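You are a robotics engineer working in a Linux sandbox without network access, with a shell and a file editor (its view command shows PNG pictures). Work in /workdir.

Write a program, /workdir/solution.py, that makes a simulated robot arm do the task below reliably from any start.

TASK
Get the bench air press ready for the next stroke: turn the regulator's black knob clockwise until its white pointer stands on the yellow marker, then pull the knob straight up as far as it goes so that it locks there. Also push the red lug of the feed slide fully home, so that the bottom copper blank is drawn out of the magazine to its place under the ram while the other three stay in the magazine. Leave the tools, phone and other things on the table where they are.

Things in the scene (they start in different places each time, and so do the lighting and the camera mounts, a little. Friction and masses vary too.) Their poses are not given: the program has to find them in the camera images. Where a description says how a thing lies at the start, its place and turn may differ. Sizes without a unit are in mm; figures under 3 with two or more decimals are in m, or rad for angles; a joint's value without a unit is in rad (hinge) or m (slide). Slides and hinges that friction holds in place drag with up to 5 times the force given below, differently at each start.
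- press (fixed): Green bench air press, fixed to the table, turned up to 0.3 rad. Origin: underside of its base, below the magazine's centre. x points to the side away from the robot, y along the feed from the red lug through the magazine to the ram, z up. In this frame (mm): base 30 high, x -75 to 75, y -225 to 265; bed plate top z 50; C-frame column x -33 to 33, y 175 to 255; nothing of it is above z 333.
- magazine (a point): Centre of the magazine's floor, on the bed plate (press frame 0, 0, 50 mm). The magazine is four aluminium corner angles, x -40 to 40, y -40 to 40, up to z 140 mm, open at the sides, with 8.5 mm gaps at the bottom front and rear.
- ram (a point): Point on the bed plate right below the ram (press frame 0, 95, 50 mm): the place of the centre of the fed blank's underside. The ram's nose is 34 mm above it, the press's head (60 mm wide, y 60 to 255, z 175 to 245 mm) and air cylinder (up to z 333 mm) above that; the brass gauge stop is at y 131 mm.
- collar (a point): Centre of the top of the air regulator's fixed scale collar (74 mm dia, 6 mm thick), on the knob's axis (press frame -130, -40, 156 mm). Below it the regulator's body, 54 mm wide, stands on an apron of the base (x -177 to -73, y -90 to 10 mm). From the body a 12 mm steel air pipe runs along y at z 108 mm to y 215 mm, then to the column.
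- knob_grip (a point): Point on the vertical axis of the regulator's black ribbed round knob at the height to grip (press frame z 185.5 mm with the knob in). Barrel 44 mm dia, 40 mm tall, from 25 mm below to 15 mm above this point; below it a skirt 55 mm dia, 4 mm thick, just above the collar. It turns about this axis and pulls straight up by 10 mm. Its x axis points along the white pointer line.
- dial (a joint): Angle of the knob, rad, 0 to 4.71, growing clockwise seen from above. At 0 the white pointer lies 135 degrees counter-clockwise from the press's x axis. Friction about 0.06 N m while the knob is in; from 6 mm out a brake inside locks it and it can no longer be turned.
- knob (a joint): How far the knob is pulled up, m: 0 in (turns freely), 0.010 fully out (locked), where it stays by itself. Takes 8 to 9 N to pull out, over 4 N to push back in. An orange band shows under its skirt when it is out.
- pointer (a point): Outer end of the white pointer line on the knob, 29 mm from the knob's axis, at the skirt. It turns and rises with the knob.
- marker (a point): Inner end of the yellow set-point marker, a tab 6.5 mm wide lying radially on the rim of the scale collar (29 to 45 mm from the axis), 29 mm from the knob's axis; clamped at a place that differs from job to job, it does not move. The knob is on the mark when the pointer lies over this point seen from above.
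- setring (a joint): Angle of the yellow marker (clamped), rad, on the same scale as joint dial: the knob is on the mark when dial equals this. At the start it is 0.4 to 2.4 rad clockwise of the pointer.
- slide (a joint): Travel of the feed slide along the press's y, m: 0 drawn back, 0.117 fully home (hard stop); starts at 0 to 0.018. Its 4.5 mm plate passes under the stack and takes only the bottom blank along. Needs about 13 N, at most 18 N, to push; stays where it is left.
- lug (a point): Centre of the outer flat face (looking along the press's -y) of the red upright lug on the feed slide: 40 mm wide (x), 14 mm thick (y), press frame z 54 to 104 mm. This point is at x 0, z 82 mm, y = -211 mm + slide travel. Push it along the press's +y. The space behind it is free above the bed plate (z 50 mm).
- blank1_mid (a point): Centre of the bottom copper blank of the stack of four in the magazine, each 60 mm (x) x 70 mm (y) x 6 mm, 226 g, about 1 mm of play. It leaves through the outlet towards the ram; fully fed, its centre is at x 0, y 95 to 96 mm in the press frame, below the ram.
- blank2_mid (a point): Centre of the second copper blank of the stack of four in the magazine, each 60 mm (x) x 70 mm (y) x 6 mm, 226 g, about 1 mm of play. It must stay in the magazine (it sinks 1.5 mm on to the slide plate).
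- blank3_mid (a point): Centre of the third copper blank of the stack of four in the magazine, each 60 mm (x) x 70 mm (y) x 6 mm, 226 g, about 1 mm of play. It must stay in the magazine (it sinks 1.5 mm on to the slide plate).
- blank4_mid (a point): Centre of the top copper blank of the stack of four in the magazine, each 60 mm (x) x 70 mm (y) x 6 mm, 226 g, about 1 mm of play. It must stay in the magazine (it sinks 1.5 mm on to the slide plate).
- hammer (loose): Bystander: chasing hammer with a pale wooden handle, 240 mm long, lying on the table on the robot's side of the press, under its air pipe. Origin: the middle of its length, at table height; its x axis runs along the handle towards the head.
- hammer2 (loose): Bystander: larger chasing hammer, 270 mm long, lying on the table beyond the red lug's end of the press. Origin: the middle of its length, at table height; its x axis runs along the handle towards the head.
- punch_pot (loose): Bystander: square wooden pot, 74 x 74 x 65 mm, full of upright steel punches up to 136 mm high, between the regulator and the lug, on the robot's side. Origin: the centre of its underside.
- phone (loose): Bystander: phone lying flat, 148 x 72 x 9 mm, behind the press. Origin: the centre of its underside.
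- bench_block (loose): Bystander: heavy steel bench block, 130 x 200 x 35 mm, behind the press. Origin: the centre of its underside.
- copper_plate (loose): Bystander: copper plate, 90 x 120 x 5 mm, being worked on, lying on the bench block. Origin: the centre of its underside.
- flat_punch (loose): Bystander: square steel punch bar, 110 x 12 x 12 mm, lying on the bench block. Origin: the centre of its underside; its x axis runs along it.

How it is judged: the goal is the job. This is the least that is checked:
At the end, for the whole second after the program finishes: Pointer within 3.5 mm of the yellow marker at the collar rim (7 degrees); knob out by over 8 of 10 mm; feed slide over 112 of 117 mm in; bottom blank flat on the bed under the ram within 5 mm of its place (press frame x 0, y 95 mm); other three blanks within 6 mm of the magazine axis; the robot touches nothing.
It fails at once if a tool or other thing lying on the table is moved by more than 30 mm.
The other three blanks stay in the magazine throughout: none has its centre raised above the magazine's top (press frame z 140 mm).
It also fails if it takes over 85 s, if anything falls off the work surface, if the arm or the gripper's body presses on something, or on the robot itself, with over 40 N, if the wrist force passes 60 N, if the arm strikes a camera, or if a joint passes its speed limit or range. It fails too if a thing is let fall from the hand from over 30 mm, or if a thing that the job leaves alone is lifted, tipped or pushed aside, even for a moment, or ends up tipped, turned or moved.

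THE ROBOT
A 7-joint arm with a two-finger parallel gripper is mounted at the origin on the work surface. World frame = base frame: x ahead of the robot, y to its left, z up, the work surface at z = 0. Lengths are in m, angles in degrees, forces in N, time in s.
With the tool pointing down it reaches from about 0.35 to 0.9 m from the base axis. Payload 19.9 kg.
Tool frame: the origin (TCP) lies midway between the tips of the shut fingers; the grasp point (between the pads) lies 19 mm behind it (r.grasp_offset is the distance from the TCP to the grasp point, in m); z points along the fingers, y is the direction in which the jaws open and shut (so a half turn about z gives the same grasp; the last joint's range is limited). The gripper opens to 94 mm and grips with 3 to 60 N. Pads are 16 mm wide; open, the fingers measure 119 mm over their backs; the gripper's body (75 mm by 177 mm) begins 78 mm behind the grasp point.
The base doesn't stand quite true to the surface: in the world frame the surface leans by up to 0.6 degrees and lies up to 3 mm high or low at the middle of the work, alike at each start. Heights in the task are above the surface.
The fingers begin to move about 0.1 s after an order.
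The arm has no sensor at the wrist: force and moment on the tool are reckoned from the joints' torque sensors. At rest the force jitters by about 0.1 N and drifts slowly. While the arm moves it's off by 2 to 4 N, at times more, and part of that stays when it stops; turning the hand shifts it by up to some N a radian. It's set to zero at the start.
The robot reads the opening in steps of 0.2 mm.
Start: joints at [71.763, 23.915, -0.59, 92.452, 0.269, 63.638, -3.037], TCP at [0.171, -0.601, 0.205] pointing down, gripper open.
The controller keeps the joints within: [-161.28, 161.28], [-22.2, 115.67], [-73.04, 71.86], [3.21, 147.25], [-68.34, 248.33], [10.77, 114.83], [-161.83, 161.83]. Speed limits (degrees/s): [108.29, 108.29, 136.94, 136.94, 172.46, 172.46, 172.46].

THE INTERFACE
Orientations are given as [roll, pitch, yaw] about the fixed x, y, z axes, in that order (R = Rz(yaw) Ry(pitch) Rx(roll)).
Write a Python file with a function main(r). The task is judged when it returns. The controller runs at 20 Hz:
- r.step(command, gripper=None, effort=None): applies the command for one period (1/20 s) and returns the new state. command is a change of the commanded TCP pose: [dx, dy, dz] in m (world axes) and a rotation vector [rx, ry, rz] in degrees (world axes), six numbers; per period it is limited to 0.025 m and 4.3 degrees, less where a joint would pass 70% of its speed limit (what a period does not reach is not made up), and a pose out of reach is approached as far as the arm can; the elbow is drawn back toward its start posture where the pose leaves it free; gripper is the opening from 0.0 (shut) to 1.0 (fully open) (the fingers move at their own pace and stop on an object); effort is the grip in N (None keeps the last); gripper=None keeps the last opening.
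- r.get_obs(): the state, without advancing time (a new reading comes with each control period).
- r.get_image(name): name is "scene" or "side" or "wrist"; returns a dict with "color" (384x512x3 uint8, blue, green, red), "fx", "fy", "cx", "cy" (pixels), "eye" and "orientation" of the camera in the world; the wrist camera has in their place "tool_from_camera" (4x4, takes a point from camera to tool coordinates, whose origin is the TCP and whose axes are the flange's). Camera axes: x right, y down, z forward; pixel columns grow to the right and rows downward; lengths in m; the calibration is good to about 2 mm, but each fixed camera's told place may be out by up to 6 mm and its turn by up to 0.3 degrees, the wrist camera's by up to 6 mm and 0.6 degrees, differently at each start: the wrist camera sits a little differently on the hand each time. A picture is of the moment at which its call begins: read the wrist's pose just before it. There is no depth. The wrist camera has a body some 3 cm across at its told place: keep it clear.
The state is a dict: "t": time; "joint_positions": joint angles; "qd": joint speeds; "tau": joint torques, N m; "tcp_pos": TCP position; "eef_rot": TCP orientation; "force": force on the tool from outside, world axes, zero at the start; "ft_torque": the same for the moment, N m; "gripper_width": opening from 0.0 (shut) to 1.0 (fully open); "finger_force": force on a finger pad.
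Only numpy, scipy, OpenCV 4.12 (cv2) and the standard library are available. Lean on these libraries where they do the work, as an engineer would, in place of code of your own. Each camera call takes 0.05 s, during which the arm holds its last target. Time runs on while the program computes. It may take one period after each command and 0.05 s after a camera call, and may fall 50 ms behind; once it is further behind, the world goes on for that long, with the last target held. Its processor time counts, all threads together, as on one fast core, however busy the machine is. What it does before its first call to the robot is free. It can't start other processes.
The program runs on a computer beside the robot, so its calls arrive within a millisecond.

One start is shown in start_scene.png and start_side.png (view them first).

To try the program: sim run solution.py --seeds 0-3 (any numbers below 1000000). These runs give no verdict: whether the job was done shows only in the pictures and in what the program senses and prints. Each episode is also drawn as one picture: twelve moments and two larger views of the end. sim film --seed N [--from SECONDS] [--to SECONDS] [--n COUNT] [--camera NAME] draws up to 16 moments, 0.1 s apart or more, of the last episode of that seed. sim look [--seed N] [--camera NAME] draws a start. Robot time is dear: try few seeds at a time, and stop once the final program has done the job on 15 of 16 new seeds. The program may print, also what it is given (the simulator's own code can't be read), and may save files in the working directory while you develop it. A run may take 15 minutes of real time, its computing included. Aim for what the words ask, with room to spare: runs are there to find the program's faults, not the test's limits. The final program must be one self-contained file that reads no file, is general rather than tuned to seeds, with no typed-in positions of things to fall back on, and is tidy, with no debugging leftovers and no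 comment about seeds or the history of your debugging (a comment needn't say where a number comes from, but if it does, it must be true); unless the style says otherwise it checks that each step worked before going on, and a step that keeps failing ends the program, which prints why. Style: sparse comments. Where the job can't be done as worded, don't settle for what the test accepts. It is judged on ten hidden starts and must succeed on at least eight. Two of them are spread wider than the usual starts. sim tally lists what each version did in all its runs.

View /workdir/start_scene.png

View /workdir/start_side.png

```bash
cd /workdir; ls -la; sim --help; sim run --help; sim look --help; sim film --help; nproc; python3 -c "import cv2,scipy,sys;print(cv2.__version__,scipy.__version__,sys.version)"
```

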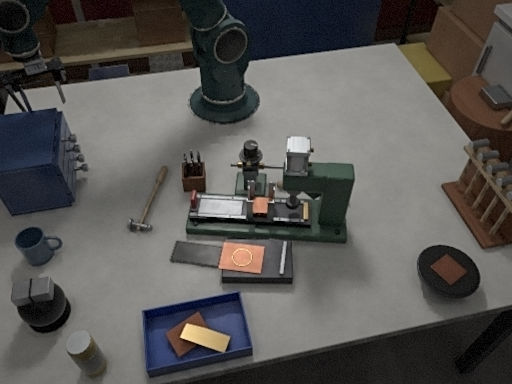

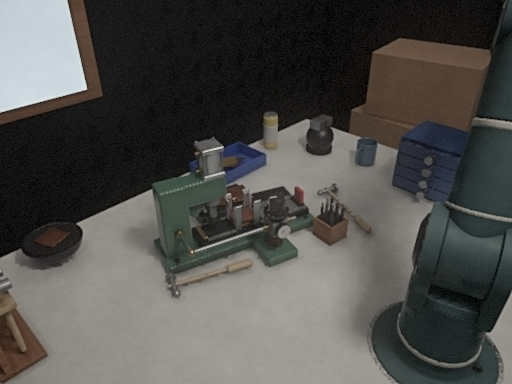

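```text
total 564
drwxr-xr-x  3 agent agent   4096 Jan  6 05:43 .
drwxr-xr-x 23 root  root    4096 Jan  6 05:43 ..
drwxr-xr-x  2 agent agent   4096 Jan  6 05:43 pics
-rw-r--r--  1 agent agent 280082 Jan  1  1970 start_scene.png
-rw-r--r--  1 agent agent 279702 Jan  1  1970 start_side.png
usage: sim [-h] {run,look,film,tally} ...

positional arguments:
  {run,look,film,tally}

options:
  -h, --help            show this help message and exit
usage: sim run [-h] [--seeds SEEDS] [--film] program

positional arguments:
  program

options:
  -h, --help     show this help message and exit
  --seeds SEEDS
  --film
usage: sim look [-h] [--seed SEED] [--camera CAMERA]

options:
  -h, --help       show this help message and exit
  --seed SEED
  --camera CAMERA
usage: sim film [-h] [--seed SEED] [--from START] [--to STOP] [--n N]
                [--camera CAMERA]

options:
  -h, --help       show this help message and exit
  --seed SEED
  --from START
  --to STOP
  --n N
  --camera CAMERA
4
4.12.0 1.16.1 3.13.15 (main, Aug  5 2026, 12:25:43) [GCC 15.3.0]
```

```bash
cd /workdir; for s in 0 1 2 3; do sim look --seed $s; done; sim look --seed 0 --camera wrist; ls -la pics; sim tally
```

```text
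picture: /workdir/pics/look_1.png
picture: /workdir/pics/look_2.png
picture: /workdir/pics/look_3.png
picture: /workdir/pics/look_4.png
picture: /workdir/pics/look_5.png
total 1344
drwxr-xr-x 2 agent agent   4096 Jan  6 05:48 .
drwxr-xr-x 3 agent agent   4096 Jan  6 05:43 ..
-rw-r--r-- 1 agent agent 268367 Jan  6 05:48 look_1.png
-rw-r--r-- 1 agent agent 285235 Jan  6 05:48 look_2.png
-rw-r--r-- 1 agent agent 275754 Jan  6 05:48 look_3.png
-rw-r--r-- 1 agent agent 275119 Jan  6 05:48 look_4.png
-rw-r--r-- 1 agent agent 253428 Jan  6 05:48 look_5.png
no runs yet
```

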